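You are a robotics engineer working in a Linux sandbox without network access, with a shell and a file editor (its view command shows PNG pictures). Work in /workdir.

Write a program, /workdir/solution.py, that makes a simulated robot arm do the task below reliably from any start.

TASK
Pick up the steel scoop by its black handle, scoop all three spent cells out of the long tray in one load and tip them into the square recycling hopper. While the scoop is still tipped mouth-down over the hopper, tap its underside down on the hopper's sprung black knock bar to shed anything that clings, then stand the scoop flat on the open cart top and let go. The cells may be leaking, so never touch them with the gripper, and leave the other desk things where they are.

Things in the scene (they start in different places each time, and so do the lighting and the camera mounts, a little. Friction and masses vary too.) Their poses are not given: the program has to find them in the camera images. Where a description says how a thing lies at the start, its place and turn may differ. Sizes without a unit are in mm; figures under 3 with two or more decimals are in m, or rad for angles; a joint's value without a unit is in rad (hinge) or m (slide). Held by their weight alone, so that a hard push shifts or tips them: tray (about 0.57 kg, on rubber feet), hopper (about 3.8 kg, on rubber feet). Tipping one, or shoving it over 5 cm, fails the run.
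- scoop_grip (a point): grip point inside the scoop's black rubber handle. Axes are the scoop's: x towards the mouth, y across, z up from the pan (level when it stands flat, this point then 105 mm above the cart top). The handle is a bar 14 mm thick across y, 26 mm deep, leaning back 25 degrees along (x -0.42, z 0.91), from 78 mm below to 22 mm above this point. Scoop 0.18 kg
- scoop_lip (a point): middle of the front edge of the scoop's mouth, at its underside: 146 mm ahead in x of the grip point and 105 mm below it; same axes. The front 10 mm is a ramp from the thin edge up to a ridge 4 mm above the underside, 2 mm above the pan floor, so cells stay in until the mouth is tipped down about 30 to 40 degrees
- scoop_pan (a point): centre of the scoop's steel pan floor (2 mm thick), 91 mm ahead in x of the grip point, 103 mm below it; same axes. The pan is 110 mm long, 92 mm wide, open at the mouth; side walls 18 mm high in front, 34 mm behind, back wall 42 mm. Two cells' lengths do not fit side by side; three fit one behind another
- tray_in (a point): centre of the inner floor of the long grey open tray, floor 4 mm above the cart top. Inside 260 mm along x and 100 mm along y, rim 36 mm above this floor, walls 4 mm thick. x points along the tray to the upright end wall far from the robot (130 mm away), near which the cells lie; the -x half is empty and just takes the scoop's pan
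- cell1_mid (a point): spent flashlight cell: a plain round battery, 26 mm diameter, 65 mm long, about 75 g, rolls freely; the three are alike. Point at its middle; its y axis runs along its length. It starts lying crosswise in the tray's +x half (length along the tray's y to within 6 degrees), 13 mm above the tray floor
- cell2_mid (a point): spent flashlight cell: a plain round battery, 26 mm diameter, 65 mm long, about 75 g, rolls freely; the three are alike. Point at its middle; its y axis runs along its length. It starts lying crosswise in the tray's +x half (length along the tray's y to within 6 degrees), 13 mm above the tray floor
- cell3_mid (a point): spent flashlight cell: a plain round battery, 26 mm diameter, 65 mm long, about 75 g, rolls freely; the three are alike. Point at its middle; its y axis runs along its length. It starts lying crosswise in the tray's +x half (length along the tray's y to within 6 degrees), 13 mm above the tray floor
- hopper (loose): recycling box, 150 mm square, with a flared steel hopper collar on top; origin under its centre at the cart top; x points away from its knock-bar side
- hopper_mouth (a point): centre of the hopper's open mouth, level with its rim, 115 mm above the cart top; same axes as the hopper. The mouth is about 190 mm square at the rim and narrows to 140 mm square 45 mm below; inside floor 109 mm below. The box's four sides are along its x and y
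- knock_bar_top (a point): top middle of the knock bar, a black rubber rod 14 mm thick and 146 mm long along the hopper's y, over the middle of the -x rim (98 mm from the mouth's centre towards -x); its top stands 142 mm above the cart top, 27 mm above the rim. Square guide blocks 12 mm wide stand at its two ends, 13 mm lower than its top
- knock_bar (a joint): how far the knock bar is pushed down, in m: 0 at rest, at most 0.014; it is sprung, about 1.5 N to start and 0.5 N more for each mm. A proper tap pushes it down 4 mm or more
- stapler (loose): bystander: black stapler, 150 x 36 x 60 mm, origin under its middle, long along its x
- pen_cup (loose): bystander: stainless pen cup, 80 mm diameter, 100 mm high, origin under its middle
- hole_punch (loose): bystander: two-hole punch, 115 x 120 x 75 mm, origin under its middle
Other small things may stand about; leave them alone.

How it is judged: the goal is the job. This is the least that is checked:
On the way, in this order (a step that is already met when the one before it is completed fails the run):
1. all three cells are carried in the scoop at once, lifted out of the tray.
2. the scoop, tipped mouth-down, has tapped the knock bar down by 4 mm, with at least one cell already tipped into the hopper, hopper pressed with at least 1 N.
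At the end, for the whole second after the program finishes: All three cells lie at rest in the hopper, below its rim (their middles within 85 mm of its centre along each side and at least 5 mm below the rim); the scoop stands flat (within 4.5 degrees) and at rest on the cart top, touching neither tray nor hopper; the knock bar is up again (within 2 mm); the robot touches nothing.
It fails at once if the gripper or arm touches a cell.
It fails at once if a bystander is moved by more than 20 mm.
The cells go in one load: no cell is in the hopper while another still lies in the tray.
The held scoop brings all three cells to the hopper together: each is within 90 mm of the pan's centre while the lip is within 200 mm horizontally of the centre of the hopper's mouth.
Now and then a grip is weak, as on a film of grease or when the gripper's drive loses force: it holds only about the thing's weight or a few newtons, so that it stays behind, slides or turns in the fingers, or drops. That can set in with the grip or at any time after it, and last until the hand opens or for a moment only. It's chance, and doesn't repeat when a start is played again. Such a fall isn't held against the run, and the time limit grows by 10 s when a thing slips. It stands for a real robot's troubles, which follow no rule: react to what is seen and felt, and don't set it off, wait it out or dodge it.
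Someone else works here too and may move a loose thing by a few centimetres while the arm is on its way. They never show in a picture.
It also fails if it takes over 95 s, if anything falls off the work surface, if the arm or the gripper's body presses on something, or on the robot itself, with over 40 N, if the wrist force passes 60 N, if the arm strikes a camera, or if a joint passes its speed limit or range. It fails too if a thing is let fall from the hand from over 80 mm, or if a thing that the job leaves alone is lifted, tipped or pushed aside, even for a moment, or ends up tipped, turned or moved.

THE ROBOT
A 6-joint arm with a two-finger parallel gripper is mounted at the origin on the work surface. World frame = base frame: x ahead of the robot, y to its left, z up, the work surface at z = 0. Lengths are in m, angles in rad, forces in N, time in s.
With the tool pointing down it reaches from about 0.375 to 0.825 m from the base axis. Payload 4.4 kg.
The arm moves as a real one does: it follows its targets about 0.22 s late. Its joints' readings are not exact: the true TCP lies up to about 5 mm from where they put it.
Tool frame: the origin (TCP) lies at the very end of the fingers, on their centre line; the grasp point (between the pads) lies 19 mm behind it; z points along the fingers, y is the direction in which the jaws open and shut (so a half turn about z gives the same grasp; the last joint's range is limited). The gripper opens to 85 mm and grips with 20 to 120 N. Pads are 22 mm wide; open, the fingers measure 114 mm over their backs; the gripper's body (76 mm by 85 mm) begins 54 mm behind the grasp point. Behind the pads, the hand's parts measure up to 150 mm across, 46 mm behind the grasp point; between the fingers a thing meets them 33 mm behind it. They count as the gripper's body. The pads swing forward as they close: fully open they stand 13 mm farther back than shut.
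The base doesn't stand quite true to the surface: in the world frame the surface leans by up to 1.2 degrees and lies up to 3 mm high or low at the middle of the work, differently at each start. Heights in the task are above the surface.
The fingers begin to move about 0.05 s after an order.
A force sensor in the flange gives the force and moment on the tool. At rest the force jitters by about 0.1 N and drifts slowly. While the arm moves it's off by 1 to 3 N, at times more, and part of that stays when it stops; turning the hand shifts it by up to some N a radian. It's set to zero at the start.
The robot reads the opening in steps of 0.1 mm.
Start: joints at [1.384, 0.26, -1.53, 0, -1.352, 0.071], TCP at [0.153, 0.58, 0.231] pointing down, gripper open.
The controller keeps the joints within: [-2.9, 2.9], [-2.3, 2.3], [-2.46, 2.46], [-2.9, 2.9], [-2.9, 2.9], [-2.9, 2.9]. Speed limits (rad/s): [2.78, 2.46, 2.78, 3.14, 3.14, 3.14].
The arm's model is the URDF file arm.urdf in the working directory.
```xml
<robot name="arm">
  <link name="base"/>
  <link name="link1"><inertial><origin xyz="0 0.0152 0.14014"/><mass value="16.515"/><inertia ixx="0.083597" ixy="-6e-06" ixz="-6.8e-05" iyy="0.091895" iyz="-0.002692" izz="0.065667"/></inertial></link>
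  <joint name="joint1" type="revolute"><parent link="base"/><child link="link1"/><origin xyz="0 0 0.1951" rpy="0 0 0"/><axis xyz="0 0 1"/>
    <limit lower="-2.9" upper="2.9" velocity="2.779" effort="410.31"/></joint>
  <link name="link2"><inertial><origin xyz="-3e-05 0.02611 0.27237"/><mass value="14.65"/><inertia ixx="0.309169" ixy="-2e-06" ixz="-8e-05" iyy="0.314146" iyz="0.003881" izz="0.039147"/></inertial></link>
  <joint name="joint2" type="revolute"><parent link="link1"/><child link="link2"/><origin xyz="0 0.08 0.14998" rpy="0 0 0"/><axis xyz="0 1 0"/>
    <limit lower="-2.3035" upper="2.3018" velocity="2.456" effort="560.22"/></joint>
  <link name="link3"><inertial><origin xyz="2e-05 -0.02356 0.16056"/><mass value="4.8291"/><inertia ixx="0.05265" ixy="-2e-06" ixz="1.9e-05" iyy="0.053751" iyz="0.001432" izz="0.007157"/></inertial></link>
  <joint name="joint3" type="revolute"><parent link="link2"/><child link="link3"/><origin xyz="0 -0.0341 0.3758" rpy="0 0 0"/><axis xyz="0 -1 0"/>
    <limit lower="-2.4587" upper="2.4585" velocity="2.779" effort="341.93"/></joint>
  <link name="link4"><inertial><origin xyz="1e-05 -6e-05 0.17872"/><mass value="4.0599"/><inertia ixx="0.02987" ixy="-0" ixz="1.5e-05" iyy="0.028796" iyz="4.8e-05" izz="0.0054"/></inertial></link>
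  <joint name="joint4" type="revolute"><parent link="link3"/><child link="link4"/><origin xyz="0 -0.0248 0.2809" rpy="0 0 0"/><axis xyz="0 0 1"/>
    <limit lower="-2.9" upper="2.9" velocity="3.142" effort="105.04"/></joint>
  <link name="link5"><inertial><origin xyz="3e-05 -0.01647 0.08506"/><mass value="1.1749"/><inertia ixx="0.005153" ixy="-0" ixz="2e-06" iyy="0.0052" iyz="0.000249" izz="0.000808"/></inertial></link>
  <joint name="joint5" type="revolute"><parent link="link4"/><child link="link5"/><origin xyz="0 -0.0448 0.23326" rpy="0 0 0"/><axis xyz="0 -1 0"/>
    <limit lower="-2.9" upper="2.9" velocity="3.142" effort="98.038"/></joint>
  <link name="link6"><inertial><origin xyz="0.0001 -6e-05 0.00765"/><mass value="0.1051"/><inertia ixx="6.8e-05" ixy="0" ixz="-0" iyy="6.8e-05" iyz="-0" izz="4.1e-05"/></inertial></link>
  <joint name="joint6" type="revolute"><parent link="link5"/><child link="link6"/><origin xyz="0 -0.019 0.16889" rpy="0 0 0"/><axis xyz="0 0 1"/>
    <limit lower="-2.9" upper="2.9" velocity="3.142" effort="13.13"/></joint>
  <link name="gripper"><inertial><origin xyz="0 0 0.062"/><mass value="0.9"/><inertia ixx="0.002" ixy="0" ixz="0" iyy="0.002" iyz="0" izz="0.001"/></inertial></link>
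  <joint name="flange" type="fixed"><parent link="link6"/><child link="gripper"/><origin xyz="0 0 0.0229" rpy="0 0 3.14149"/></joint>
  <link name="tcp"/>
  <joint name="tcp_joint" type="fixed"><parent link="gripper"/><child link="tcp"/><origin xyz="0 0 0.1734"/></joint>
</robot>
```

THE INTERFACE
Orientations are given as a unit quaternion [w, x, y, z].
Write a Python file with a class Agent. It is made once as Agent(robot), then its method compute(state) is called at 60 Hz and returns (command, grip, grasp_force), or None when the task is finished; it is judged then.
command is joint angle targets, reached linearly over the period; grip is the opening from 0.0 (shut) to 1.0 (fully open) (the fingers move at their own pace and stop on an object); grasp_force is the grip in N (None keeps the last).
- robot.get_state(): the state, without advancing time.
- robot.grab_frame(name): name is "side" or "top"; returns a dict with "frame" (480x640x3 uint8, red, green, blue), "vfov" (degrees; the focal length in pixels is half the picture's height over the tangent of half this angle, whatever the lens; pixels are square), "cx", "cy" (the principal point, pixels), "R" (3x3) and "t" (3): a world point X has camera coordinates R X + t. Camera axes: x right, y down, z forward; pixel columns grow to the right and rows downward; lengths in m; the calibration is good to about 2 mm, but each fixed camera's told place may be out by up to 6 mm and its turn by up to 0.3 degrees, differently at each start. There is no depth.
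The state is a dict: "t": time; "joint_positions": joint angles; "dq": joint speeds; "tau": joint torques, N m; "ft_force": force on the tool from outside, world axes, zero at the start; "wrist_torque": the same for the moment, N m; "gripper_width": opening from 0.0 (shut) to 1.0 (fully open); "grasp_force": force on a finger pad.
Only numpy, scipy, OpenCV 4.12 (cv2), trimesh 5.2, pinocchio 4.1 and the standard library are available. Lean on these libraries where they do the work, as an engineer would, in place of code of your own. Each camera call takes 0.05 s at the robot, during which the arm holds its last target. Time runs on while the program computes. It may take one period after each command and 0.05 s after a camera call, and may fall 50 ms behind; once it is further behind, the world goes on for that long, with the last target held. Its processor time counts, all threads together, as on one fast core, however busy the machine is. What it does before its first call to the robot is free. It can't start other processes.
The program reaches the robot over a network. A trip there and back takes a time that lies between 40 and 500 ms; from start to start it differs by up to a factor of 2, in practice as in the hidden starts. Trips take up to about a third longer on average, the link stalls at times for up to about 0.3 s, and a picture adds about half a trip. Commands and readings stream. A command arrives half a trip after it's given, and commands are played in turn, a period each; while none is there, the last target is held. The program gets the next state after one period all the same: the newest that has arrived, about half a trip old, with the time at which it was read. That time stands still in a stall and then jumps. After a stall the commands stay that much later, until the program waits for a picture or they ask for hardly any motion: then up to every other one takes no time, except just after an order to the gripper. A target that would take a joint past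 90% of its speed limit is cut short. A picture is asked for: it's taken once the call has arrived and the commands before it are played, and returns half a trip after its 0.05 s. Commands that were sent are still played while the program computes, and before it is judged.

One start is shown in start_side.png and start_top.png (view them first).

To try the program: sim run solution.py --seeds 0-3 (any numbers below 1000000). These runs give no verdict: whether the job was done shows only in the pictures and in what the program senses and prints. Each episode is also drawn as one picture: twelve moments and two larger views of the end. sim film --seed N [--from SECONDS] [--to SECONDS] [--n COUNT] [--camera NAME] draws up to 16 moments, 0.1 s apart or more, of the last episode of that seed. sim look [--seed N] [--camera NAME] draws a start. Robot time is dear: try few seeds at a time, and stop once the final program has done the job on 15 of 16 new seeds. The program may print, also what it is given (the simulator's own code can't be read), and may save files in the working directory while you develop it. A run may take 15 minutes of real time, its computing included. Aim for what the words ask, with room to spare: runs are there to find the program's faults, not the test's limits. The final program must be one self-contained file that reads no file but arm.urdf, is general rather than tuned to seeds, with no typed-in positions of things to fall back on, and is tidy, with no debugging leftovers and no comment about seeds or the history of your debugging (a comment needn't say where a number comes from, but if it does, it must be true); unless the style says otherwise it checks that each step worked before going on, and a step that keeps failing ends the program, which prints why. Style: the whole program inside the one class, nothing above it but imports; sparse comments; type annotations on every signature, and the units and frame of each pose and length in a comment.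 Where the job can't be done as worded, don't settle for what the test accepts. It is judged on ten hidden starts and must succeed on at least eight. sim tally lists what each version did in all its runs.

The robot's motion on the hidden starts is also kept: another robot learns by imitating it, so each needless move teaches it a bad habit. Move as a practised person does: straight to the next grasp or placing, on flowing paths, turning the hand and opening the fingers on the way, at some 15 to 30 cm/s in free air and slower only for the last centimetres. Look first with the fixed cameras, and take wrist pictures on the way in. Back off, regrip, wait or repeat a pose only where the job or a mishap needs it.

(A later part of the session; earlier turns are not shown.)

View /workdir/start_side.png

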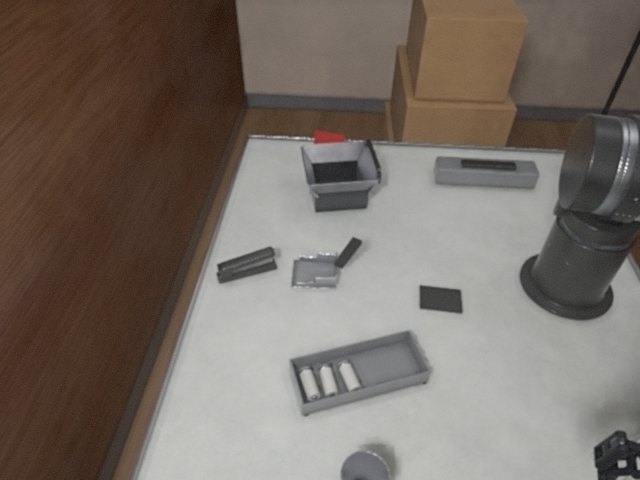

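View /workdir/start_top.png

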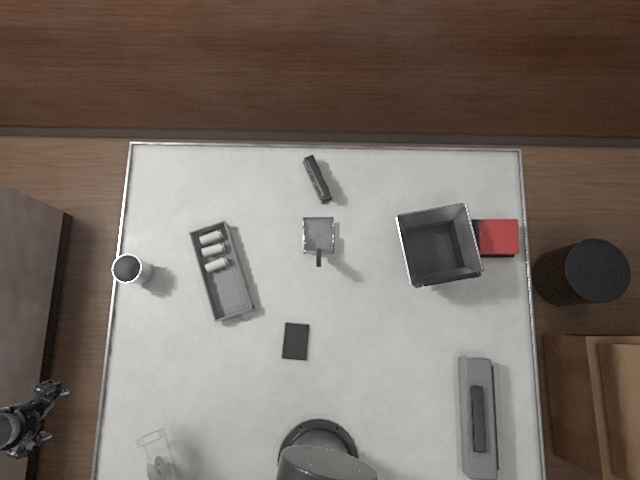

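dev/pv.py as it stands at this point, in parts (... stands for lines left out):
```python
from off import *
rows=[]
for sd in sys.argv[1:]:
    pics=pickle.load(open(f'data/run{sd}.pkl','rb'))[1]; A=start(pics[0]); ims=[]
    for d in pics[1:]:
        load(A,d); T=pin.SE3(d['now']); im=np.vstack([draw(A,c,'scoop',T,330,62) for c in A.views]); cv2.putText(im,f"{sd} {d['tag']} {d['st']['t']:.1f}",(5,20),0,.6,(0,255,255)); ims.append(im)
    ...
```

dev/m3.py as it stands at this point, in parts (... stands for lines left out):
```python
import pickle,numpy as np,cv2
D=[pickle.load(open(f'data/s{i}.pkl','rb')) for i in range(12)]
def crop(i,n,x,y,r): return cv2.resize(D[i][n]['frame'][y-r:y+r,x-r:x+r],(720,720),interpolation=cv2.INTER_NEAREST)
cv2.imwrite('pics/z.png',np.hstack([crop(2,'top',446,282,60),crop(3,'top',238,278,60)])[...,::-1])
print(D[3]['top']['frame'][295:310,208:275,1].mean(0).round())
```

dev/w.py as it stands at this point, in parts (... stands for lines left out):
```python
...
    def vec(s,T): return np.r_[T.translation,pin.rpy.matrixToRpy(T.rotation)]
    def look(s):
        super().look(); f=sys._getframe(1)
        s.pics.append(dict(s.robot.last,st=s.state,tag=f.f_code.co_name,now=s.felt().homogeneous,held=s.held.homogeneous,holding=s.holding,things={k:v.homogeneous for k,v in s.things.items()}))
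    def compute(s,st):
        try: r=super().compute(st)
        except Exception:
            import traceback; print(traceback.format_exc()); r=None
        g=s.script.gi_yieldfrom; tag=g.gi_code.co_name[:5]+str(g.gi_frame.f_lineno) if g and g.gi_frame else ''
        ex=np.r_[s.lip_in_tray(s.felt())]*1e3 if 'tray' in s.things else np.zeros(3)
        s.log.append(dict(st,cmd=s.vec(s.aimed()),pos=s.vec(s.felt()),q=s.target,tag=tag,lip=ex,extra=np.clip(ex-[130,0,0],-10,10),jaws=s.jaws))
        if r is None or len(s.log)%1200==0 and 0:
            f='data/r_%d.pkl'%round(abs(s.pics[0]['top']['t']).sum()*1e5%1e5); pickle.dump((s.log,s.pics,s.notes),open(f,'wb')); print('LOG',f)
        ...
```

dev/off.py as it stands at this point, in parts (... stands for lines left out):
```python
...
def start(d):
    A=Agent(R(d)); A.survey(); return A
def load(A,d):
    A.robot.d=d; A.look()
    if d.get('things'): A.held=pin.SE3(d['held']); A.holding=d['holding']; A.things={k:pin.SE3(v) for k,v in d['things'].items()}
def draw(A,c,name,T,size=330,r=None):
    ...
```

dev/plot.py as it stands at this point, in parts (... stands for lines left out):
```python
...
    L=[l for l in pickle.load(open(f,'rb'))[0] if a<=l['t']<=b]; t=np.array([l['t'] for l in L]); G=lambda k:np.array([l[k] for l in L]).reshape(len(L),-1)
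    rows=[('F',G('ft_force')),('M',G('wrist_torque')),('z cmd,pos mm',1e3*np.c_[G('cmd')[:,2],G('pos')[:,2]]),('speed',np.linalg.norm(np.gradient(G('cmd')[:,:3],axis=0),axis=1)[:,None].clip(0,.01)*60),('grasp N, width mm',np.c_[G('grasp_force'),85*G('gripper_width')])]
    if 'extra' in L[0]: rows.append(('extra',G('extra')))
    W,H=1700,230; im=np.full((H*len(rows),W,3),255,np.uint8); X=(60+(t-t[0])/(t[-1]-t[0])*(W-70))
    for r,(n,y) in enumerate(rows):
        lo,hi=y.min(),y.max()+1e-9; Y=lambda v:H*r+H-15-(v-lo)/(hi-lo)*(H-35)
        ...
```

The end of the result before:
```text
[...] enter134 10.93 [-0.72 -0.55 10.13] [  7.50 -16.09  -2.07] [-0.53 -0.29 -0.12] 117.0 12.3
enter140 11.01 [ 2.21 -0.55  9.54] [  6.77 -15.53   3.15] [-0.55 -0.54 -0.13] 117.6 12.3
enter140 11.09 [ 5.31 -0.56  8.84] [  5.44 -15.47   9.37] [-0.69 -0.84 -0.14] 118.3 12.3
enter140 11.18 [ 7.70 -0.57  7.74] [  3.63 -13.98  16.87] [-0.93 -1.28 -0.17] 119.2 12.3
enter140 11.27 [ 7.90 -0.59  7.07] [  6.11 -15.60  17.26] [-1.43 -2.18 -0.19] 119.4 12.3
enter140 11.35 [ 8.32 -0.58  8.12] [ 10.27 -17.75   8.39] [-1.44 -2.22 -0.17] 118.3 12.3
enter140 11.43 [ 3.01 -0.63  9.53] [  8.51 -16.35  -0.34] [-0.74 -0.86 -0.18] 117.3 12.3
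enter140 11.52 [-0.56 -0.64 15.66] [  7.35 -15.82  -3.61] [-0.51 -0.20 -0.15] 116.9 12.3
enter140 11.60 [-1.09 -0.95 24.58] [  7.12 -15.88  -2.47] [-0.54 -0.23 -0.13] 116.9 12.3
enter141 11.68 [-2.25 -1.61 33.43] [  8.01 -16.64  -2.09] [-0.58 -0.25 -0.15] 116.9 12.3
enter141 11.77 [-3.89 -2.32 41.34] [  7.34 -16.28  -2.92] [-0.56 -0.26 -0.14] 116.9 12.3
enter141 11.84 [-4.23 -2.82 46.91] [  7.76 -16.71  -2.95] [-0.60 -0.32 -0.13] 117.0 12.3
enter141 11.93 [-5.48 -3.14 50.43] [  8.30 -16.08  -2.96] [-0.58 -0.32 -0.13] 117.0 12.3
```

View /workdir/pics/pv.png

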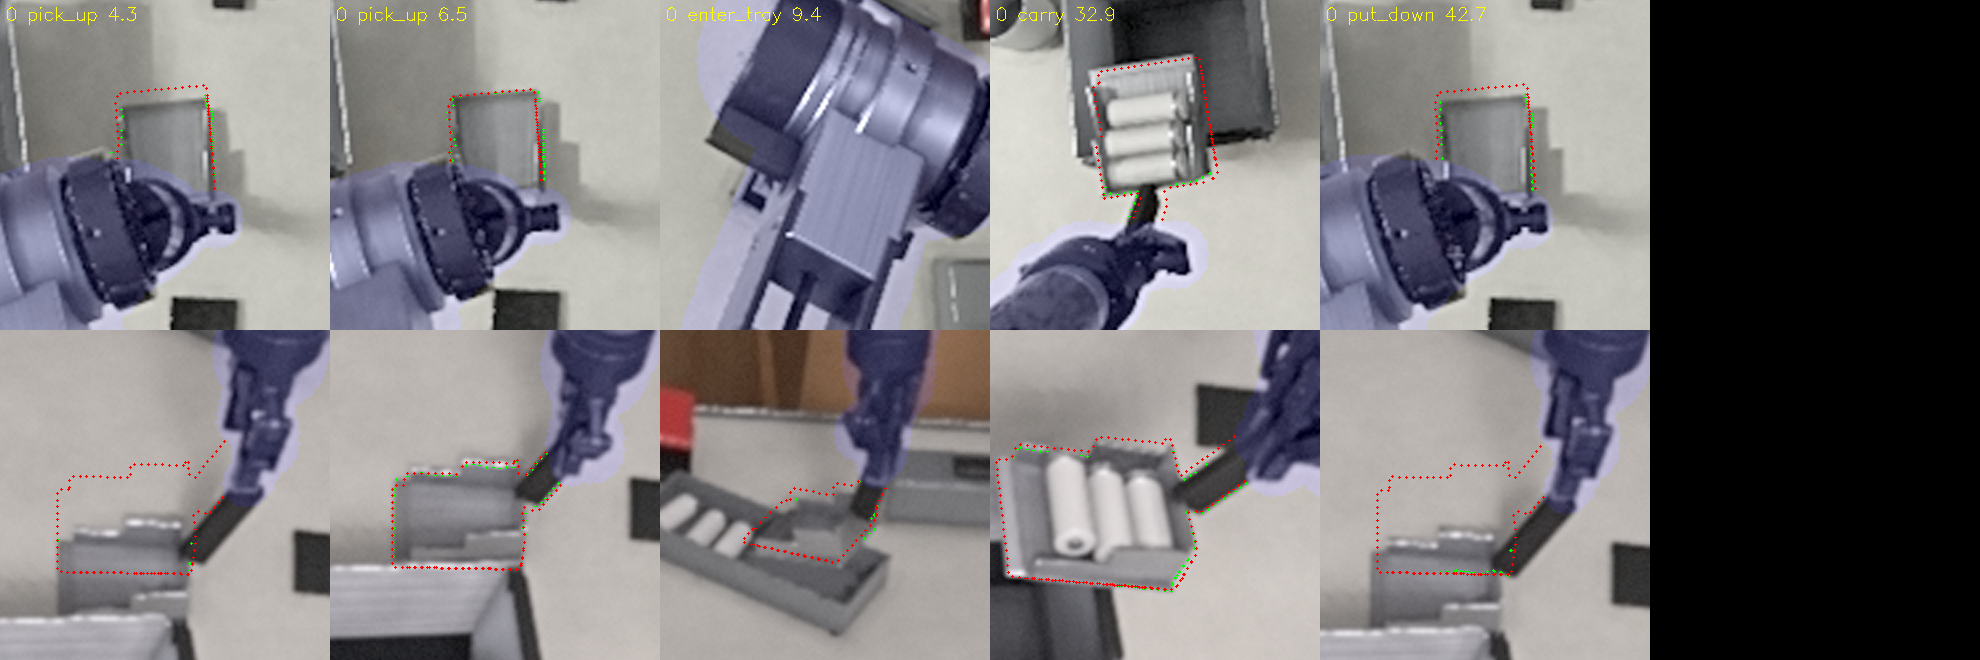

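```bash
cd /workdir; cat > dev/mom.py <<'E'
from off import *
from scipy.signal import lfilter
im=np.full((1200,1700,3),255,np.uint8)
for row,sd in enumerate((0,1,3)):
    L,pics,_=pickle.load(open(f'data/run{sd}.pkl','rb')); A=Agent(None); held=pin.SE3(pics[2]['held'])
    L=[l for l,p in zip(L[1:],L) if l['t']>p['t']]; t=np.array([l['t'] for l in L]); tag=np.array([l['tag'] for l in L])
    T=[A.fk(l['joint_positions']) for l in L]; Rm=np.array([x.rotation for x in T]); M=np.array([l['wrist_torque'] for l in L]); Y=np.array([(x*held).rotation[:,1] for x in T])
    V=np.array([pin.computeFrameJacobian(A.arm,A.data,l['joint_positions'],A.tcp,pin.LOCAL_WORLD_ALIGNED)@l['dq'] for l in L])
    def mom(p):
        r=Rm@p; v=V[:,:3]+np.cross(V[:,3:],r); a=np.vstack([np.zeros(3),np.diff(v,axis=0)/np.diff(t)[:,None]]); return np.cross(Rm@(p+[0,0,.1734]),[0,0,-9.81]-a)
    hand=.9*mom(np.array([0,0,-.1114])); hand-=hand[0]; hold=np.array([l['grasp_force']>10 for l in L])
    sc=.18*mom(A.apply(held,np.array([-.025,0,.02])))*hold[:,None]; cells=.225*mom(A.apply(held,np.array([-.014,0,.015])))
    m=t<pics[1]['st']['t']; b=np.linalg.lstsq((Rm[m]-Rm[0]).reshape(-1,3),(M-hand)[m].ravel(),rcond=.1)[0]; print(b)
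    f=lambda x:lfilter([.15],[1,-.85],(x*Y).sum(1)); X=t/t[-1]*1699; y0=250+400*row
    for k in range(-2,6): cv2.line(im,(0,y0-50*k),(1700,y0-50*k),(0 if k==0 else 220,)*3)
    for y,c in ((f(M-hand-sc-(Rm-Rm[0])@b),(0,0,255)),(f(cells),(255,0,0)),(f(sc),(0,160,0))): cv2.polylines(im,[np.c_[X,y0-500*y.clip(-.25,.5)].astype(np.int32)],False,c)
    for i in range(1,len(t)):
        if tag[i][:4]!=tag[i-1][:4]: cv2.putText(im,'|'+tag[i][:4],(int(X[i]),y0+140),0,.5,(0,0,0))
cv2.imwrite('pics/z.png',im)
E
python3 dev/mom.py
```

View /workdir/pics/z.png

```text
[ 0.025  0.354 -0.024]
[-0.037 -0.025  0.001]
[-0.027  0.017 -0.002]
```

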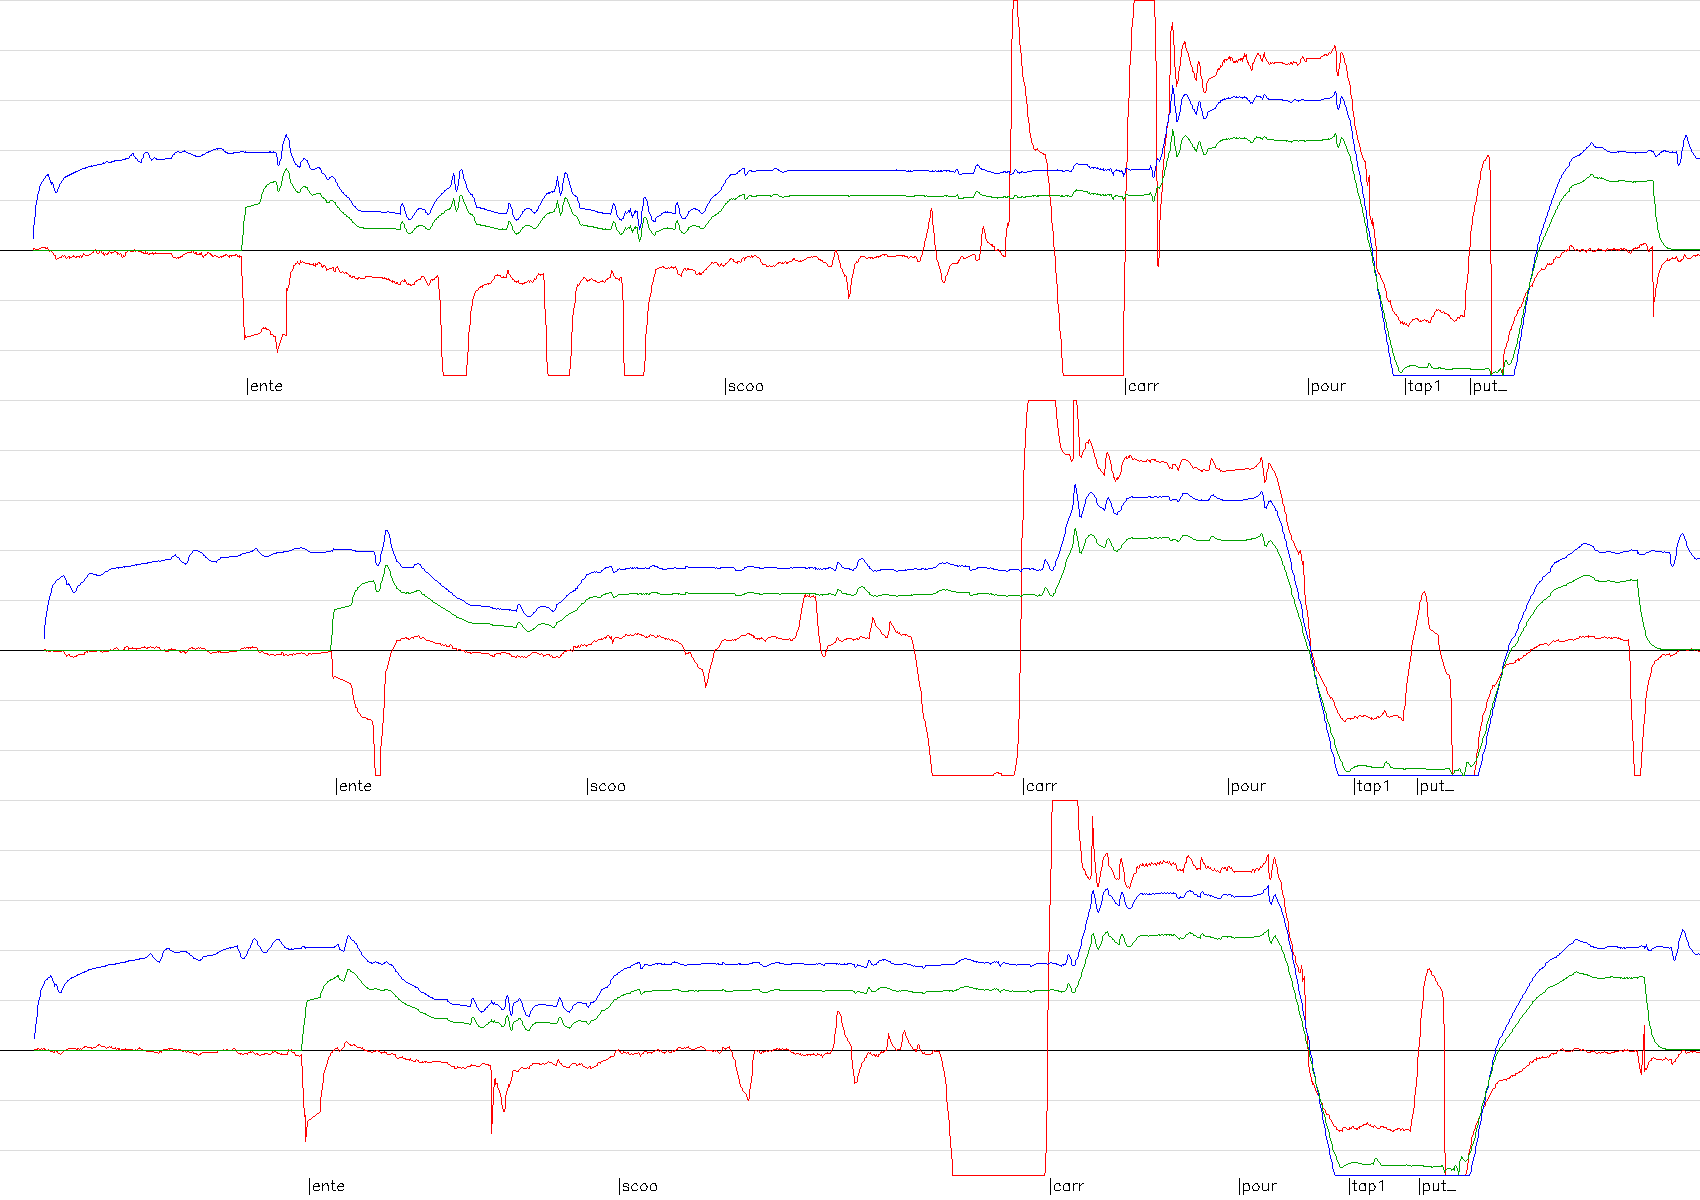

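```bash
cd /workdir/dev; python3 - <<'E'
from ed import *
import ed
a=ed.s.index("        self.trim = {"); b=ed.s.index("    def in_tray(")
ed.s=ed.s[:a]+'''        self.trim = {"top": self.pose(), "side": self.pose()}  # calibration corrections, camera frames
        self.shift = np.zeros(3)  # m: from where the joints put the TCP to where the cameras see it
        self.cart = self.pose()  # its xy plane is the cart top
        self.things: dict[str, pin.SE3] = {}
        self.views: dict[str, SimpleNamespace] = {}
        self.clutter = np.zeros((0, 2))  # m, cart frame: places that bystanders cover
        self.cell_shade = 1.0  # between the tray floor's brightness and the cells'
        self.home = self.perch = self.pose()  # where the scoop first stood, and where it last rested
        self.held = self.pose()  # the scoop in the TCP frame
        self.holding = self.loaded = self.poured = self.tapped = False

        self.state: dict[str, Any] = {}
        self.wrench = np.zeros(6)  # smoothed force and moment at the wrist
        self.surplus = np.zeros(3)  # smoothed moment that the hand and its load don't explain
        self.bias = np.zeros(3)  # the moment sensor's offset, wrist frame
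        self.zeroed = np.eye(3), np.zeros(3)  # the wrist's rotation and moment when the sensor was zeroed
        self.turned = np.zeros((3, 3))  # the wrist's rotation matrix less that one
        self.target = np.zeros(6)
        self.jaws = 1.0
        self.script = self.run()

    def compute(self, state: dict[str, Any]) -> tuple[np.ndarray, float, float] | None:
        self.sense(state)
        try:
            next(self.script)
        except StopIteration:
            return None
        except self.Failure as reason:
            print(f"Giving up: {reason}.")
            return None
        return self.target, self.jaws, self.GRIP_FORCE

    # The job

    def run(self) -> Generator:
        self.target = np.array(self.state["joint_positions"])
        self.survey()
        for _ in range(6):
            try:
                if not self.holding:
                    yield from self.pick_up()
                if not self.poured and not self.loaded:
                    yield from self.enter_tray()
                    yield from self.scoop_up()
                if not self.tapped:
                    yield from self.carry()
                    yield from self.pour()
                    yield from self.tap()
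                yield from self.put_down()
            except self.Mishap as mishap:
                print(f"{self.state['t']:.1f} s: {mishap}; recovering.")
                yield from self.recover()
            if self.tapped and not self.holding and self.stands_clear():
                print("The cells are tipped in, the bar is tapped and the scoop stands on the cart.")
                return
        raise self.Failure("too many mishaps")

    def pick_up(self) -> Generator:
        self.held, self.jaws = self.choose_grasp(), self.OPENING
        scoop = self.things["scoop"]
        if self.apart(scoop, self.aimed()) > 0.03:
            yield from self.move((self.raised(scoop, 0.1), self.FAST), (self.raised(scoop, self.HOVER), self.FAST))
        else:
            yield from self.move((self.raised(scoop, self.HOVER), self.NEAR), blend=0.3)
        self.look()
        self.calibrate_hand()
        self.relocate_scoop()
        scoop = self.perch = self.things["scoop"]
        self.bias = np.linalg.lstsq(self.turned, self.surplus, rcond=0.2)[0]
        above = self.raised(scoop, self.HOVER - (0.005 if self.apart(scoop, self.aimed()) > 0.008 else 0.03))
        if not (yield from self.move((above, self.NEAR), (scoop, self.NEAR), blend=0.5, stop=self.pressed(8.0))):
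            raise self.Mishap("the fingers met something above the handle")

        for self.jaws in np.linspace(0.36, 0.1, 22):
            yield
        self.jaws = 0.0
        yield from self.wait(0.7, self.firm)
        self.look()
        if not self.firm():
            raise self.Mishap("the handle is not gripped firmly")

        # The pads have centred the handle, so the scoop now shows how far sideways the hand really is.
        x, _, z = self.felt().actInv(scoop).translation
        self.held = self.held * self.pose(x, 0, z)
        if not self.over_tray(scoop):
            seen, share = self.locate("scoop", self.felt(), [0.002, 0.009, 0, 0, 0, 0], self.masks("scoop"))
            if share < 0.3:
                raise self.Mishap("the scoop is not where the hand should hold it")
            self.shift += self.felt().rotation[:, 1] * self.felt().actInv(seen).translation[1]
        del self.things["scoop"]
        self.holding = True

    def enter_tray(self) -> Generator:
        """Brings the lip to just above the tray floor, behind the cells."""
        x, y, z = self.lip_in_tray(self.aimed())
        if self.over_tray(self.aimed()) and z < 0.015:
            yield from self.move((self.in_tray(max(x - 0.01, 0.005), y, 0.008, self.SLIDE), 0.05), stop=self.check_grip)
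            return
        yield from self.move((self.lifted(0.09), 0.2), (self.in_tray(self.ENTRY, 0, 0.1, self.ENTER), self.FAST),
                             (self.in_tray(self.ENTRY, 0, 0.056, self.ENTER), 0.2), stop=self.check_load)
        self.look()
        self.relocate("tray")
        self.check_pose()
        for _ in range(4):
            rest = self.wrench
            if (yield from self.move((self.in_tray(self.ENTRY, 0, 0.054, self.ENTER), 0.08),
                                     (self.in_tray(self.ENTRY, 0, 0.041, self.ENTER), 0.05),
                                     (self.in_tray(self.ENTRY, 0, 0.028, self.ENTER), 0.018),
                                     (self.in_tray(0.004, 0, 0.012, self.SLIDE), 0.035), blend=0.4, stop=self.pressed(3.0))):
                return
            lip, load = self.lip_in_tray(self.felt()), self.load(self.things["tray"], rest)
            if lip[2] < 0.02:
                return
            # The moment about the lip tells which rim it stands on.
            side = np.sign(load[3] + self.lever()[2] * load[1])
            print(f"{self.state['t']:.1f} s: the scoop touched the tray's rim; shifting.")
            back = self.in_tray(self.ENTRY, 0, 0.05, self.ENTER)
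            self.things["tray"] *= self.pose(y=-0.004 * side)
            yield from self.move((back, self.NEAR), blend=0.1)
            yield from self.settle()
            self.check_grip()
        raise self.Failure("the scoop does not go into the tray")

    def scoop_up(self) -> Generator:
        """Lands the lip on the tray floor and slides it, pressing lightly, until it meets the end wall."""
        tray, rest = self.things["tray"], self.wrench
        x, y, z = self.lip_in_tray(self.aimed())
        speed, drag, landed = 0.0, 0.0, False
        for _ in range(8 * self.RATE):
            self.check_grip()
            self.perch = self.in_tray(x, y, 0, 0)
            lip, load, lever = self.lip_in_tray(self.felt()), self.load(tray, rest), self.lever()
            push = (load[4] + lever[0] * load[2]) / lever[2]
            if lip[0] < self.END_WALL - 0.009:
                drag += 0.1 * (push - drag)
            elif drag - push > 2.2 or x > self.END_WALL + 0.014:
                self.loaded = True
                return
            if not landed and load[2] > 2.5:
                landed, z = True, max(z, lip[2] - 0.0005)
            if z < -0.012:
                raise self.Mishap("the lip finds no floor")
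            wanted = np.interp(x, [0.1, 0.124], [0.07, 0.009]) if landed else np.interp(x, [0.04, 0.06], [0.03, 0])
            speed += 0.2 * (wanted - speed)
            climb = 0.0004 * np.clip(load[2] - 3.5, -4, 10) if landed else np.interp(z, [0.004, 0.01], [-0.006, -0.014])
            veer = 0.008 * np.clip(load[3] - np.clip(load[3], -0.35, 0.35), -0.5, 0.5)
            x, y, z = np.array([x, y, z]) + np.array([speed, veer, climb]) / self.RATE
            self.target = self.reach(self.in_tray(x, y, z, self.SLIDE), self.target)
            yield
        raise self.Mishap("the scoop did not reach the tray's end wall")

    def carry(self) -> Generator:
        x, y, z = self.lip_in_tray(self.felt())
        if self.over_tray(self.felt()) and z < 0.02:
            rise = [(self.in_tray(x, y, z + 0.032, self.CARRY), 0.05), (self.in_tray(x - 0.012, y, 0.18, self.CARRY), 0.24)]
        else:
            rise = [(self.lifted(0.165), 0.2)]
        yield from self.move(*rise, (self.over_bar(0.04, self.CARRY), self.FAST), stop=self.check_load)
        self.look()
        self.relocate("hopper")
        if not self.poured and self.cells_in_tray():
            raise self.Mishap("a cell stayed in the tray")

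    def pour(self) -> Generator:
        yield from self.move((self.over_bar(0.036, 0.05), self.NEAR), (self.over_bar(0.014, self.POUR), self.NEAR))
        self.loaded, self.poured = False, True
        yield from self.settle()
        if not (yield from self.wait(1.5, lambda: abs(self.sag()) < 0.1)):
            raise self.Mishap("the tipped scoop does not feel empty")

    def tap(self) -> Generator:
        for depth in (0.018, 0.026):  # m, the most that the scoop is lowered past the bar's top
            self.check_grip()
            deep, hopper = self.pressed(4.2), self.things["hopper"]
            yield from self.move((self.over_bar(-depth, self.POUR), 0.022), blend=0.2, stop=self.pressed(2.9))
            away = self.pose(*hopper.rotation @ [0.008, 0, 0.018]) * self.aimed()
            for _ in itertools.chain(self.move((away, self.NEAR), blend=0.3), self.wait(0.4, lambda: self.tapped)):
                self.tapped = self.tapped or deep()
                yield
            if self.tapped:
                return
        raise self.Mishap("the knock bar was not felt")

    def put_down(self) -> Generator:
        spot = self.free_spot()
        tipped = self.apart(self.aimed(), self.over_bar(0, self.POUR)) < 0.04
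        clear = self.over_bar(0.06, 0.35) if tipped else self.lifted(0.165)
        yield from self.move((clear, self.FAST), (self.raised(spot, 0.165), self.FAST), (self.raised(spot, 0.03), self.FAST),
                             (self.raised(spot, 0.005), self.NEAR), stop=self.check_load)
        yield from self.move((self.raised(spot, -0.01), 0.01), blend=0.1, stop=self.pressed(2.2))
        yield from self.let_go(spot)

    def let_go(self, place: pin.SE3) -> Generator:
        self.holding, self.jaws, self.things["scoop"] = False, self.OPENING, place
        yield from self.wait(1.0, lambda: self.state["gripper_width"] > 0.25)
        yield from self.move((self.raised(self.aimed(), self.HOVER + 0.01), 0.2), blend=0.5)

    def stands_clear(self) -> bool:
        self.look()
        self.relocate_scoop()
        return self.clearance(self.things["scoop"], clutter=False) > 0.075

    # Mishaps

    def firm(self) -> bool:
        return self.state["grasp_force"] > 0.6 * self.GRIP_FORCE and 0.01 < self.gap() < 0.017

    def check_grip(self) -> None:
        if not self.firm():
            raise self.Mishap("the grip on the handle gave way")

    def check_load(self) -> None:
        self.check_grip()
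        aloft = np.linalg.norm(self.felt().translation - self.perch.translation) > 0.018
        if aloft and self.sag() > (0.2 if self.loaded else 0.075):
            raise self.Mishap("the scoop's load does not feel right")

    def check_pose(self) -> None:
        turn, _ = self.turn_in_hand()
        if abs(turn) > 0.12:
            raise self.Mishap("the scoop has turned in the fingers")

    def recover(self) -> Generator:
        """Leaves the scoop either held as it should be, or standing where it can be gripped afresh."""
        if not self.holding:
            yield from self.let_go(self.things["scoop"])
            return
        place = self.perch
        if self.apart(self.aimed(), place) > 0.03 or place.actInv(self.aimed()).translation[2] > 0.1:
            place = self.free_spot()
            yield from self.settle()
            if self.gap() > 0.01:
                near_hopper = self.apart(self.aimed(), self.things["hopper"]) < 0.2
                yield from self.move((self.lifted(0.23 if near_hopper else 0.13), 0.2))
                self.look()
                turn, seen = self.turn_in_hand()
                was_loaded, self.loaded = self.loaded, self.loaded and not self.cells_in_tray()
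                if self.firm() and abs(turn) < 0.06 and (was_loaded != self.loaded or abs(self.sag()) < 0.06):
                    return
                self.held = self.fk(self.state["joint_positions"]).actInv(seen)
        if self.gap() > 0.01:
            yield from self.lay_down(place)
        else:
            place = self.on_cart(self.felt())
        self.loaded = self.loaded and not self.over_tray(place)
        yield from self.let_go(place)
        self.look()
        if not self.relocate_scoop():
            yield from self.search_scoop()

    def lay_down(self, place: pin.SE3) -> Generator:
        """Lowers a scoop that may hang askew, as level as the arm can hold it, until it touches."""
        leaning = (place * self.pose(self.LIP, pitch=pitch) * self.pose(-self.LIP) for pitch in np.arange(0, 1, 0.08))
        goal = next((pose for pose in leaning if self.margin(pose * self.held.inverse()) > 0.03), place)
        height = goal.actInv(self.aimed()).translation[2]
        if self.apart(self.aimed(), goal) > 0.03:
            yield from self.move((self.raised(goal, height), 0.2), (self.raised(goal, min(height, 0.085)), 0.2))
            yield from self.settle()
        yield from self.move((goal, 0.04), blend=0.3, stop=self.pressed(4.0))

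    def search_scoop(self) -> Generator:
        """Swings the arm out of the top camera's way and looks for the scoop anew."""
        high = self.lifted(0.14)
        yield from self.move((high, self.FAST), (self.pose(yaw=0.5) * high, self.FAST))
        self.look()
        self.things["scoop"] = self.find("scoop")["top"]

    # Planning

    def choose_grasp(self) -> pin.SE3:
        """The scoop's pose in the TCP frame: as nearly along the handle as leaves the whole job in easy reach."""
        stations = [self.things["scoop"], self.in_tray(0.01, 0, 0, self.SLIDE), self.in_tray(0.13, 0, 0.03, self.CARRY),
                    self.over_bar(0.04, self.CARRY), self.over_bar(0.03, self.POUR)]
        grasps = [self.pose(*self.GRIP, pitch=np.pi - lean) * self.pose(z=0.019, yaw=np.pi)
                  for lean in np.radians(np.arange(20, -16, -5))]
        return max(grasps, key=lambda grasp: min(0.12, *(self.margin(pose * grasp) for pose in stations))).inverse()

    def margin(self, tcp: pin.SE3) -> float:
        """How far in rad a TCP pose keeps the joints from their limits and the elbow from stretching out."""
        q = self.ik(tcp, np.array([0.0, 0.3, -1.7, 0.0, -1.1, 0.0]), 15)
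        miss = np.linalg.norm(pin.log6(self.fk(q).actInv(tcp)).vector)
        return min((self.arm.upperPositionLimit - abs(q)).min(), -0.3 * q[2] - 0.08) - 100 * miss

    def free_spot(self) -> pin.SE3:
        """A place for the scoop on the open cart top, near where it first stood."""
        spots = [self.home * self.pose(x, y) for x in np.arange(0, 0.05, 0.02) for y in np.arange(-0.06, 0.07, 0.01)]
        return max(spots, key=lambda spot: min(self.clearance(spot), 0.11) - 0.2 * self.apart(spot, self.home))

    def clearance(self, scoop: pin.SE3, clutter: bool = True) -> float:
        """Distance in m along the cart top from the pan's centre to the tray, the hopper or the clutter."""
        distances = [np.linalg.norm(np.maximum(abs(self.things[name].actInv(scoop).translation[:2]) - half, 0))
                     for name, half in (("tray", (0.136, 0.056)), ("hopper", (0.09, 0.09)))]
        if clutter:
            distances.append(np.hypot(*(self.clutter - self.cart.actInv(scoop).translation[:2]).T).min(initial=1.0))
        return min(distances)

    def over_tray(self, scoop: pin.SE3) -> bool:
        return bool((abs(self.things["tray"].actInv(scoop).translation[:2]) < (0.11, 0.03)).all())

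    def lifted(self, height: float) -> pin.SE3:
        """The scoop's aimed pose, raised to at least height m above the cart top."""
        return self.raised(self.aimed(), max(0.0, height - self.cart.actInv(self.aimed()).translation[2]))

'''+ed.s[b:]
fn('lip_in_tray','''
    def lip_in_tray(self, scoop: pin.SE3) -> np.ndarray:
        """The lip's place in m, as in_tray takes it."""
        return self.things["tray"].actInv(scoop * self.pose(self.LIP)).translation - [0, 0, self.FLOOR]
''')
rep("stop: Callable[[], bool] | None = None) -> Generator[None, None, bool]:\n        \"\"\"Takes","stop: Callable[[], bool | None] | None = None) -> Generator[None, None, bool]:\n        \"\"\"Takes")
rep('''        for point in convolve1d(path, window / window.sum(), axis=0, mode="nearest"):
            if stop and stop():
                return False
            yield from self.step(self.pose(*point))
''','''        joints = [self.target]
        for point in convolve1d(path, window / window.sum(), axis=0, mode="nearest"):
            joints.append(self.reach(self.pose(*point), joints[-1]))
        accelerations = convolve1d(joints, [1, -2, 1], axis=0, mode="nearest") * self.RATE ** 2
        targets = joints + accelerations * self.LEAD * min(1.0, blend / 0.6) ** 2
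        for target in [*targets[1:-1], joints[-1]]:
            if stop and stop():
                return False
            self.target = target
            yield
''')
fn('step','''
    def reach(self, scoop: pin.SE3, near: np.ndarray) -> np.ndarray:
        q = self.ik(scoop * self.held.inverse(), near, 2)
        if (abs(q) > self.arm.upperPositionLimit - 0.01).any() or q[2] > -0.15:
            raise self.Failure("the work is out of the arm's reach")
        return q
''')
fn('wait','''
    def wait(self, seconds: float, until: Callable[[], bool]) -> Generator[None, None, bool]:
        for _ in range(round(seconds * self.RATE)):
            if until():
                return True
            yield
        return False
''')
fn('set_held','''
    def gap(self) -> float:
        """The opening between the pads in m."""
        return self.STROKE * self.state["gripper_width"]

    def sense(self, state: dict[str, Any]) -> None:
        """Takes in a reading and compares its moment with that of the hand and what it should be carrying."""
        last, self.state = self.state or state, state
        elapsed = state["t"] - last["t"]
        # Masses in kg and their centres in m in the scoop frame.
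        cargo = pin.Inertia(0.18 * self.holding, np.array([-0.025, 0, 0.02]), np.zeros((3, 3)))
        cargo += pin.Inertia(0.225 * (self.holding and self.loaded), np.array([-0.014, 0, 0.015]), np.zeros((3, 3)))
        self.arm.inertias[6] = self.bare_hand + (self.arm.frames[self.tcp].placement * self.held).act(cargo)
        ddq = np.subtract(state["dq"], last["dq"]) / max(elapsed, 1 / self.RATE)
        pin.rnea(self.arm, self.data, np.asarray(state["joint_positions"]), np.asarray(state["dq"]), ddq)
        self.fk(state["joint_positions"])
        rotation = self.data.oMi[6].rotation.copy()
        moment = -rotation @ self.data.f[6].angular
        if last is state:
            self.zeroed = rotation, moment
        self.turned = rotation - self.zeroed[0]
        reading = np.r_[state["ft_force"], state["wrist_torque"]]
        self.wrench = self.wrench - np.expm1(-elapsed / 0.035) * (reading - self.wrench)
        self.surplus -= np.expm1(-min(elapsed, 0.05) / 0.1) * (reading[3:] + self.zeroed[1] - moment - self.surplus)

    def sag(self) -> float:
        """By how much the moment about the scoop's y axis falls short of that of the scoop and its load."""
        return -(self.surplus - self.turned @ self.bias) @ self.felt().rotation[:, 1]

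    def pressed(self, force: float) -> Callable[[], bool]:
        """A test of whether the upward force has grown by this much since now."""
        rest = self.wrench[2]
        return lambda: self.wrench[2] - rest > force

    def lever(self) -> np.ndarray:
        """From the force sensor to the lip in m, along the tray's axes."""
        sensor = self.fk(self.state["joint_positions"]) * self.arm.frames[self.tcp].placement.inverse()
        return ((self.felt() * self.pose(self.LIP)).translation - sensor.translation) @ self.things["tray"].rotation
''')
rep("return self.data.oMf[self.tcp].copy()","return pin.SE3(np.eye(3), self.shift) * self.data.oMf[self.tcp]")
rep('''        self.state = self.robot.get_state()
        self.wrench = np.r_[self.state["ft_force"], self.state["wrist_torque"]]
''','''        self.sense(self.robot.get_state())
''')
rep('self.STROKE * self.state["gripper_width"] / 2 + 0.006','self.gap() / 2 + 0.006')
rep('''        self.tcp = self.arm.getFrameId("tcp")
''','''        self.tcp = self.arm.getFrameId("tcp")
        self.bare_hand = self.arm.inertias[6].copy()
''')
rep('''    class Failure(Exception):
        pass

    class Slip(Exception):
        pass
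''','''    class Failure(Exception):
        """The job can't go on."""

    class Mishap(Exception):
        """A step went wrong and can be tried again."""
''')
rep("GRIP_FORCE = 120.0","GRIP_FORCE = 80.0")
rep("    FLOOR, RIM, END_WALL = 0.004, 0.036, 0.130  # m: tray z, height above the floor, tray x\n","    HOVER = 0.065  # m above the grasp, where the fingers clear the handle\n    FLOOR, ENTRY, END_WALL = 0.004, -0.006, 0.130  # m, tray frame: z of the floor, x where the lip goes in and ends\n")
rep("[12.0, 3.5, -12.0, 50.0]","[10.0, 4.0, -10.0, 48.0]")
rep("    SILHOUETTE,","    LEAD = np.array([-1, 5, 0, -4, -4, -4]) * 1e-3  # s^2: evens out how sluggishly the joints follow\n    SILHOUETTE,")
rep('''            "base": [drum''','''            "handle": [handle],
            "base": [drum''')
rep('''2.0, masks[name]) for name in masks}
''','''2.0, masks[name]) for name in masks}

        self.home, view = self.things["scoop"], self.views["top"]
        grid = np.mgrid[0.1:1.0:0.005, -0.7:0.7:0.005, 0:1].reshape(3, -1).T.reshape(180, -1, 3)  # m, cart frame
        taken = ((view.grey < 0.4 * view.white) | (self.cart_mask(view) == 0)) & (self.masks("")["top"] == 0)
        self.clutter = grid[self.sample(taken.astype(np.uint8), self.project(view, self.cart, grid)) > 0][:, :2]
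        shades = self.tray_shades()
        self.cell_shade = (shades[:len(shades) // 3].max() + np.percentile(shades, 88)) / 2

    def tray_shades(self) -> np.ndarray:
        """Brightness in the top picture along the tray's middle, at the height of the cells."""
        view = self.views["top"]
        pixels = self.project(view, self.things["tray"], np.mgrid[-0.12:0.121:0.003, -0.008:0.009:0.004, 0.02:1].T[0])
        hidden = self.sample(self.masks("tray")["top"], pixels, cv2.INTER_NEAREST).any(0)
        return np.where(hidden, 0, self.sample(view.grey, pixels).mean(0) / view.white)

    def cells_in_tray(self) -> bool:
        self.relocate("tray")
        return (self.tray_shades() > self.cell_shade).sum() >= 4

    def calibrate_hand(self) -> None:
        """Corrects the TCP's place along the scoop's x axis from the hand's outline in the side picture."""
        tcp = self.fk(self.state["joint_positions"])
        seen, share = self.locate("hand", tcp, [0.009, 0, 0, 0, 0, 0], {"side": self.views["side"].border})
        if share > 0.35:
            self.shift += self.felt().rotation[:, 0] * ((seen.translation - tcp.translation) @ self.felt().rotation[:, 0])

    def turn_in_hand(self) -> tuple[float, pin.SE3]:
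        """How far the scoop is seen to have swung mouth-down in the fingers, and its pose then."""
        masks, grip, tries = {"side": self.views["side"].arm}, self.pose(*self.GRIP), []
        for turn in np.radians([0, 10, -10, 20, 30, 40, 50, 60, -20]):
            guess = self.felt() * grip * self.pose(pitch=turn) * grip.inverse()
            pose, share = self.locate("scoop", guess, [0.005, 0, 0.007, 0, 0.06, 0], masks)
            tries.append((share + 0.15 * (turn == 0), pose))
            if tries[0][0] > 0.65:
                break
        pose = max(tries, key=lambda tried: tried[0])[1]
        return pin.log3(self.felt().actInv(pose).rotation)[1], pose

    def relocate_scoop(self) -> bool:
        """Updates the standing scoop's pose; False if it is not seen near its last place."""
        scoop = self.things["scoop"]
        if not self.over_tray(scoop):
            return self.relocate("scoop") > 0.45
        self.relocate("tray")
        guess = self.in_tray(np.clip(self.lip_in_tray(scoop)[0], 0.03, 0.1), 0, 0, 0)
        seen, share = self.locate("handle", guess, [0.05, 0.003, 0, 0, 0, 0], {name: view.arm for name, view in self.views.items()})
        if share > 0.45:
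            self.things["scoop"] = seen
        return share > 0.45
''')
fn('relocate','''
    def relocate(self, name: str) -> float:
        """Updates a thing's pose if it has been moved; gives the share of its outline that fits."""
        masks, old = self.masks(name), self.things[name]
        _, old_share = self.locate(name, old, [0.001, 0.001, 0, 0, 0, 0.005], masks)
        new, share = self.locate(name, old, [0.055, 0.055, 0, 0, 0, 0.22], masks)
        change = np.linalg.norm(pin.log6(old.actInv(new)).vector * [1, 1, 1, 0.1, 0.1, 0.1])
        if change < 0.004 or share < max(old_share + 0.08, 0.3):
            return old_share
        self.things[name] = new
        return share
''')
rep('''    def project(''','''    def raised(self, pose: pin.SE3, height: float) -> pin.SE3:
        return self.pose(z=height) * pose

    @staticmethod
    def apart(one: pin.SE3, other: pin.SE3) -> float:
        """Horizontal distance in m."""
        return float(np.hypot(*(one.translation - other.translation)[:2]))

    def project(''')
rep("        if last is state:","        if first:"); rep("        last, self.state = self.state or state, state","        first, last, self.state = not self.state, self.state or state, state")
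save()
for f in ('w.py','probe.py'):
    t=open(f).read()
    t=t.replace("extra=np.clip(ex-[130,0,0],-10,10)","extra=np.clip(ex-[130,0,0],-10,10),sag=s.sag()").replace("holding=s.holding,","holding=s.holding,shift=s.shift.copy(),")
    t=t.replace("    def compute(s,st):","""    def turn_in_hand(s):
        r=super().turn_in_hand(); print('  turn %.1f'%np.degrees(r[0]),(s.felt().actInv(r[1]).translation*1e3).round(1),'shift',(s.shift*1e3).round(1),'lean',np.degrees(pin.rpy.matrixToRpy(s.held.rotation))[1].round()); return r
    def carry(s):
        print('  wall at',(s.lip_in_tray(s.felt())*1e3).round(1)); yield from super().carry(); print('  sag %.3f'%s.sag(),'shade %.2f/%.2f'%(s.tray_shades().max(),s.cell_shade))
    def tap(s):
        f=s.wrench[2]; p=0; sag=s.sag(); z=None
        for _ in super().tap():
            p=max(p,s.wrench[2]-f)
            if z is None and p>2: z=(s.felt().translation-s.over_bar(0,s.POUR).translation)[2]*1e3
            yield
        print('  tap peak %.1f at %.1f sag %.3f'%(p,z or 99,sag))
    def compute(s,st):""")
    open(f,'w').write(t)
t=open('off.py').read().replace("    A.robot.d=d; A.look()","    A.robot.d=d; A.shift=d.get('shift',np.zeros(3)); A.look()"); open('off.py','w').write(t)
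t=open('plot.py').read().replace("    W,H=1700,230","    rows.append(('sag',G('sag').clip(-.25,.25)))\n    W,H=1700,200"); open('plot.py','w').write(t)
E
cd ..; python3 dev/off.py && dev/run.sh dev/probe.py 1-4
```

```text
0 1.8 0.05 [array([559.9, 338.3,   1.7,   8. ]), array([ 429.7, -295.5,   -3.4,  -30.7]), array([514.2, 102. ,  -0.2,   3.7])] [0.6 0.6] 1.1 [180. -10.   0.]
1 1.87 0.05 [array([ 609.6, -177.1,   -5. ,   -2.9]), array([471.2, 321.8,  -1.7,  18.9]), array([552. ,  59.3,  -3.5,   7.7])] [0.3 0.4] -1.4 [180. -15.   0.]
2 1.85 0.05 [array([610.3, 250.3,   1.9, -15.2]), array([ 452.6, -348. ,   -1.1,  -32.9]), array([611.6, -17. ,  -0.1,  -8.4])] [0.4 0.5] 1.4 [180. -15.   0.]
3 1.94 0.03 [array([ 540.1, -332.2,    0.2,  -11.9]), array([478.6, 258.9,   2.8,   4.6]), array([570.6, -28.9,   2. ,  -1.9])] [ 0.3 -0.4] 1.8 [180. -10.   0.]
4 1.65 0.05 [array([620.3, 136.4,  -2.7, -11.5]), array([ 519.5, -281.8,   -4. ,   -9.6]), array([561.8, -79.4,  -3.3, -19.2])] [0.3 0.7] 1.4 [180. -15.   0.]
5 1.71 0.05 [array([ 646. , -219.2,   -7.7,  -16.1]), array([500.2, 350. ,   3. ,   1.8]), array([504.8,  95.6,  -1.4,  13.7])] [1.  0.4] 1.3 [180. -10.   0.]
6 1.62 0.05 [array([521.1, 324.5,  -1.6,  -5.7]), array([ 415.5, -207.5,   -3.1,    0.1]), array([622. ,  74.1,  -3.5,   1.6])] [0.2 0.4] 0.6 [180.  -5.   0.]
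7 1.81 0.05 [array([ 501.2, -199.5,   -2.9,   11.2]), array([552.4, 267. ,   6.7,  -2.6]), array([572.8,  62.2,   2.7, -21.7])] [ 1.1 -0.3] 0.8 [180. -20.   0.]
8 1.63 0.04 [array([487. , 186.8,  -0.1,  -4.4]), array([ 423.6, -194.9,   -0.9,    7.2]), array([527.7,  -6.2,  -0.9, -11.8])] [0.2 0.3] 0.7 [180.  -5.   0.]
9 1.72 0.05 [array([ 610.4, -212.2,   -3.7,   14.7]), array([587.3, 211.8,  -4.2,  -2.2]), array([542.3, -46.9,  -3.1,   5.5])] [-0.1  0.8] 0.5 [180. -15.   0.]
10 1.8 0.05 [array([494.4, 302.8,  -0.8,  11.9]), array([ 519.9, -223.2,   -2.8,  -16.4]), array([581.7, -26.7,  -3.2,   1. ])] [0.2 0.9] 0.8 [180. -10.   0.]
11 1.85 0.05 [array([526.3, 313.7,  -0.9, -12.6]), array([ 399.1, -324.9,    1.7,  -20.2]), array([639.9,  48.6,   1.1,  -6.5])] [-0.3 -0.3] 2.5 [180. -10.   0.]
seed 1: ran (16.01 s, 0.67 s of it while the program computed)
  peaks : {'wrist_N': 9.73, 'joint_speed': 0.21}
  printed:
    6.2 s: the handle is not gripped firmly; recovering.
      turn 4.2 [-5.1  0.   6.2] shift [-1.9 -1.2  0. ] lean -15.0
    Traceback (most recent call last):
      File "/workdir/dev/probe.py", line 27, in compute
        try: r=super().compute(st)
               ~~~~~~~~~~~~~~~^^^^
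      File "solution.py", line 92, in compute
        next(self.script)
        ~~~~^^^^^^^^^^^^^
      File "solution.py", line 111, in run
        yield from self.scoop_up()
      File "/workdir/dev/probe.py", line 40, in scoop_up
        yield from s.wait(.5); rest=s.wrench
                   ~~~~~~^^^^
    TypeError: Agent.wait() missing 1 required positional argument: 'until'
    
seed 2: ran (13.14 s, 0.67 s of it while the program computed)
  peaks : {'wrist_N': 13.46, 'joint_speed': 0.2}; upsets: ['scoop was moved 19 mm at 4.4 s']
  printed:
      turn -1.5 [ 4.3 -0.  -3.3] shift [-1.2 -1.9 -0. ] lean -15.0
    Traceback (most recent call last):
      File "/workdir/dev/probe.py", line 27, in compute
        try: r=super().compute(st)
               ~~~~~~~~~~~~~~~^^^^
      File "solution.py", line 92, in compute
        next(self.script)
        ~~~~^^^^^^^^^^^^^
      File "solution.py", line 111, in run
        yield from self.scoop_up()
      File "/workdir/dev/probe.py", line 40, in scoop_up
        yield from s.wait(.5); rest=s.wrench
                   ~~~~~~^^^^
    TypeError: Agent.wait() missing 1 required positional argument: 'until'
    
seed 3: ran (13.02 s, 0.63 s of it while the program computed)
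  peaks : {'wrist_N': 11.73, 'joint_speed': 0.21}; upsets: ['scoop was moved 25 mm at 3.6 s']
  printed:
      turn 0.3 [-5.1  0.  -0.3] shift [-0.3 -9.9 -0.1] lean -10.0
    Traceback (most recent call last):
      File "/workdir/dev/probe.py", line 27, in compute
        try: r=super().compute(st)
               ~~~~~~~~~~~~~~~^^^^
      File "solution.py", line 92, in compute
        next(self.script)
        ~~~~^^^^^^^^^^^^^
      File "solution.py", line 111, in run
        yield from self.scoop_up()
      File "/workdir/dev/probe.py", line 40, in scoop_up
        yield from s.wait(.5); rest=s.wrench
                   ~~~~~~^^^^
    TypeError: Agent.wait() missing 1 required positional argument: 'until'
    
seed 4: ran (13.03 s, 0.58 s of it while the program computed)
  peaks : {'wrist_N': 5.26, 'joint_speed': 0.32}
  printed:
      turn -1.2 [2.2 0.  2.8] shift [-1.5 -2.9 -0. ] lean -15.0
    Traceback (most recent call last):
      File "/workdir/dev/probe.py", line 27, in compute
        try: r=super().compute(st)
               ~~~~~~~~~~~~~~~^^^^
      File "solution.py", line 92, in compute
        next(self.script)
        ~~~~^^^^^^^^^^^^^
      File "solution.py", line 111, in run
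        yield from self.scoop_up()
      File "/workdir/dev/probe.py", line 40, in scoop_up
        yield from s.wait(.5); rest=s.wrench
                   ~~~~~~^^^^
    TypeError: Agent.wait() missing 1 required positional argument: 'until'
    
seed 1 drawn, picture: /workdir/pics/film_21_1.png
seed 2 drawn, picture: /workdir/pics/film_21_2.png
seed 3 drawn, picture: /workdir/pics/film_21_3.png
seed 4 drawn, picture: /workdir/pics/film_21_4.png
4 run
```

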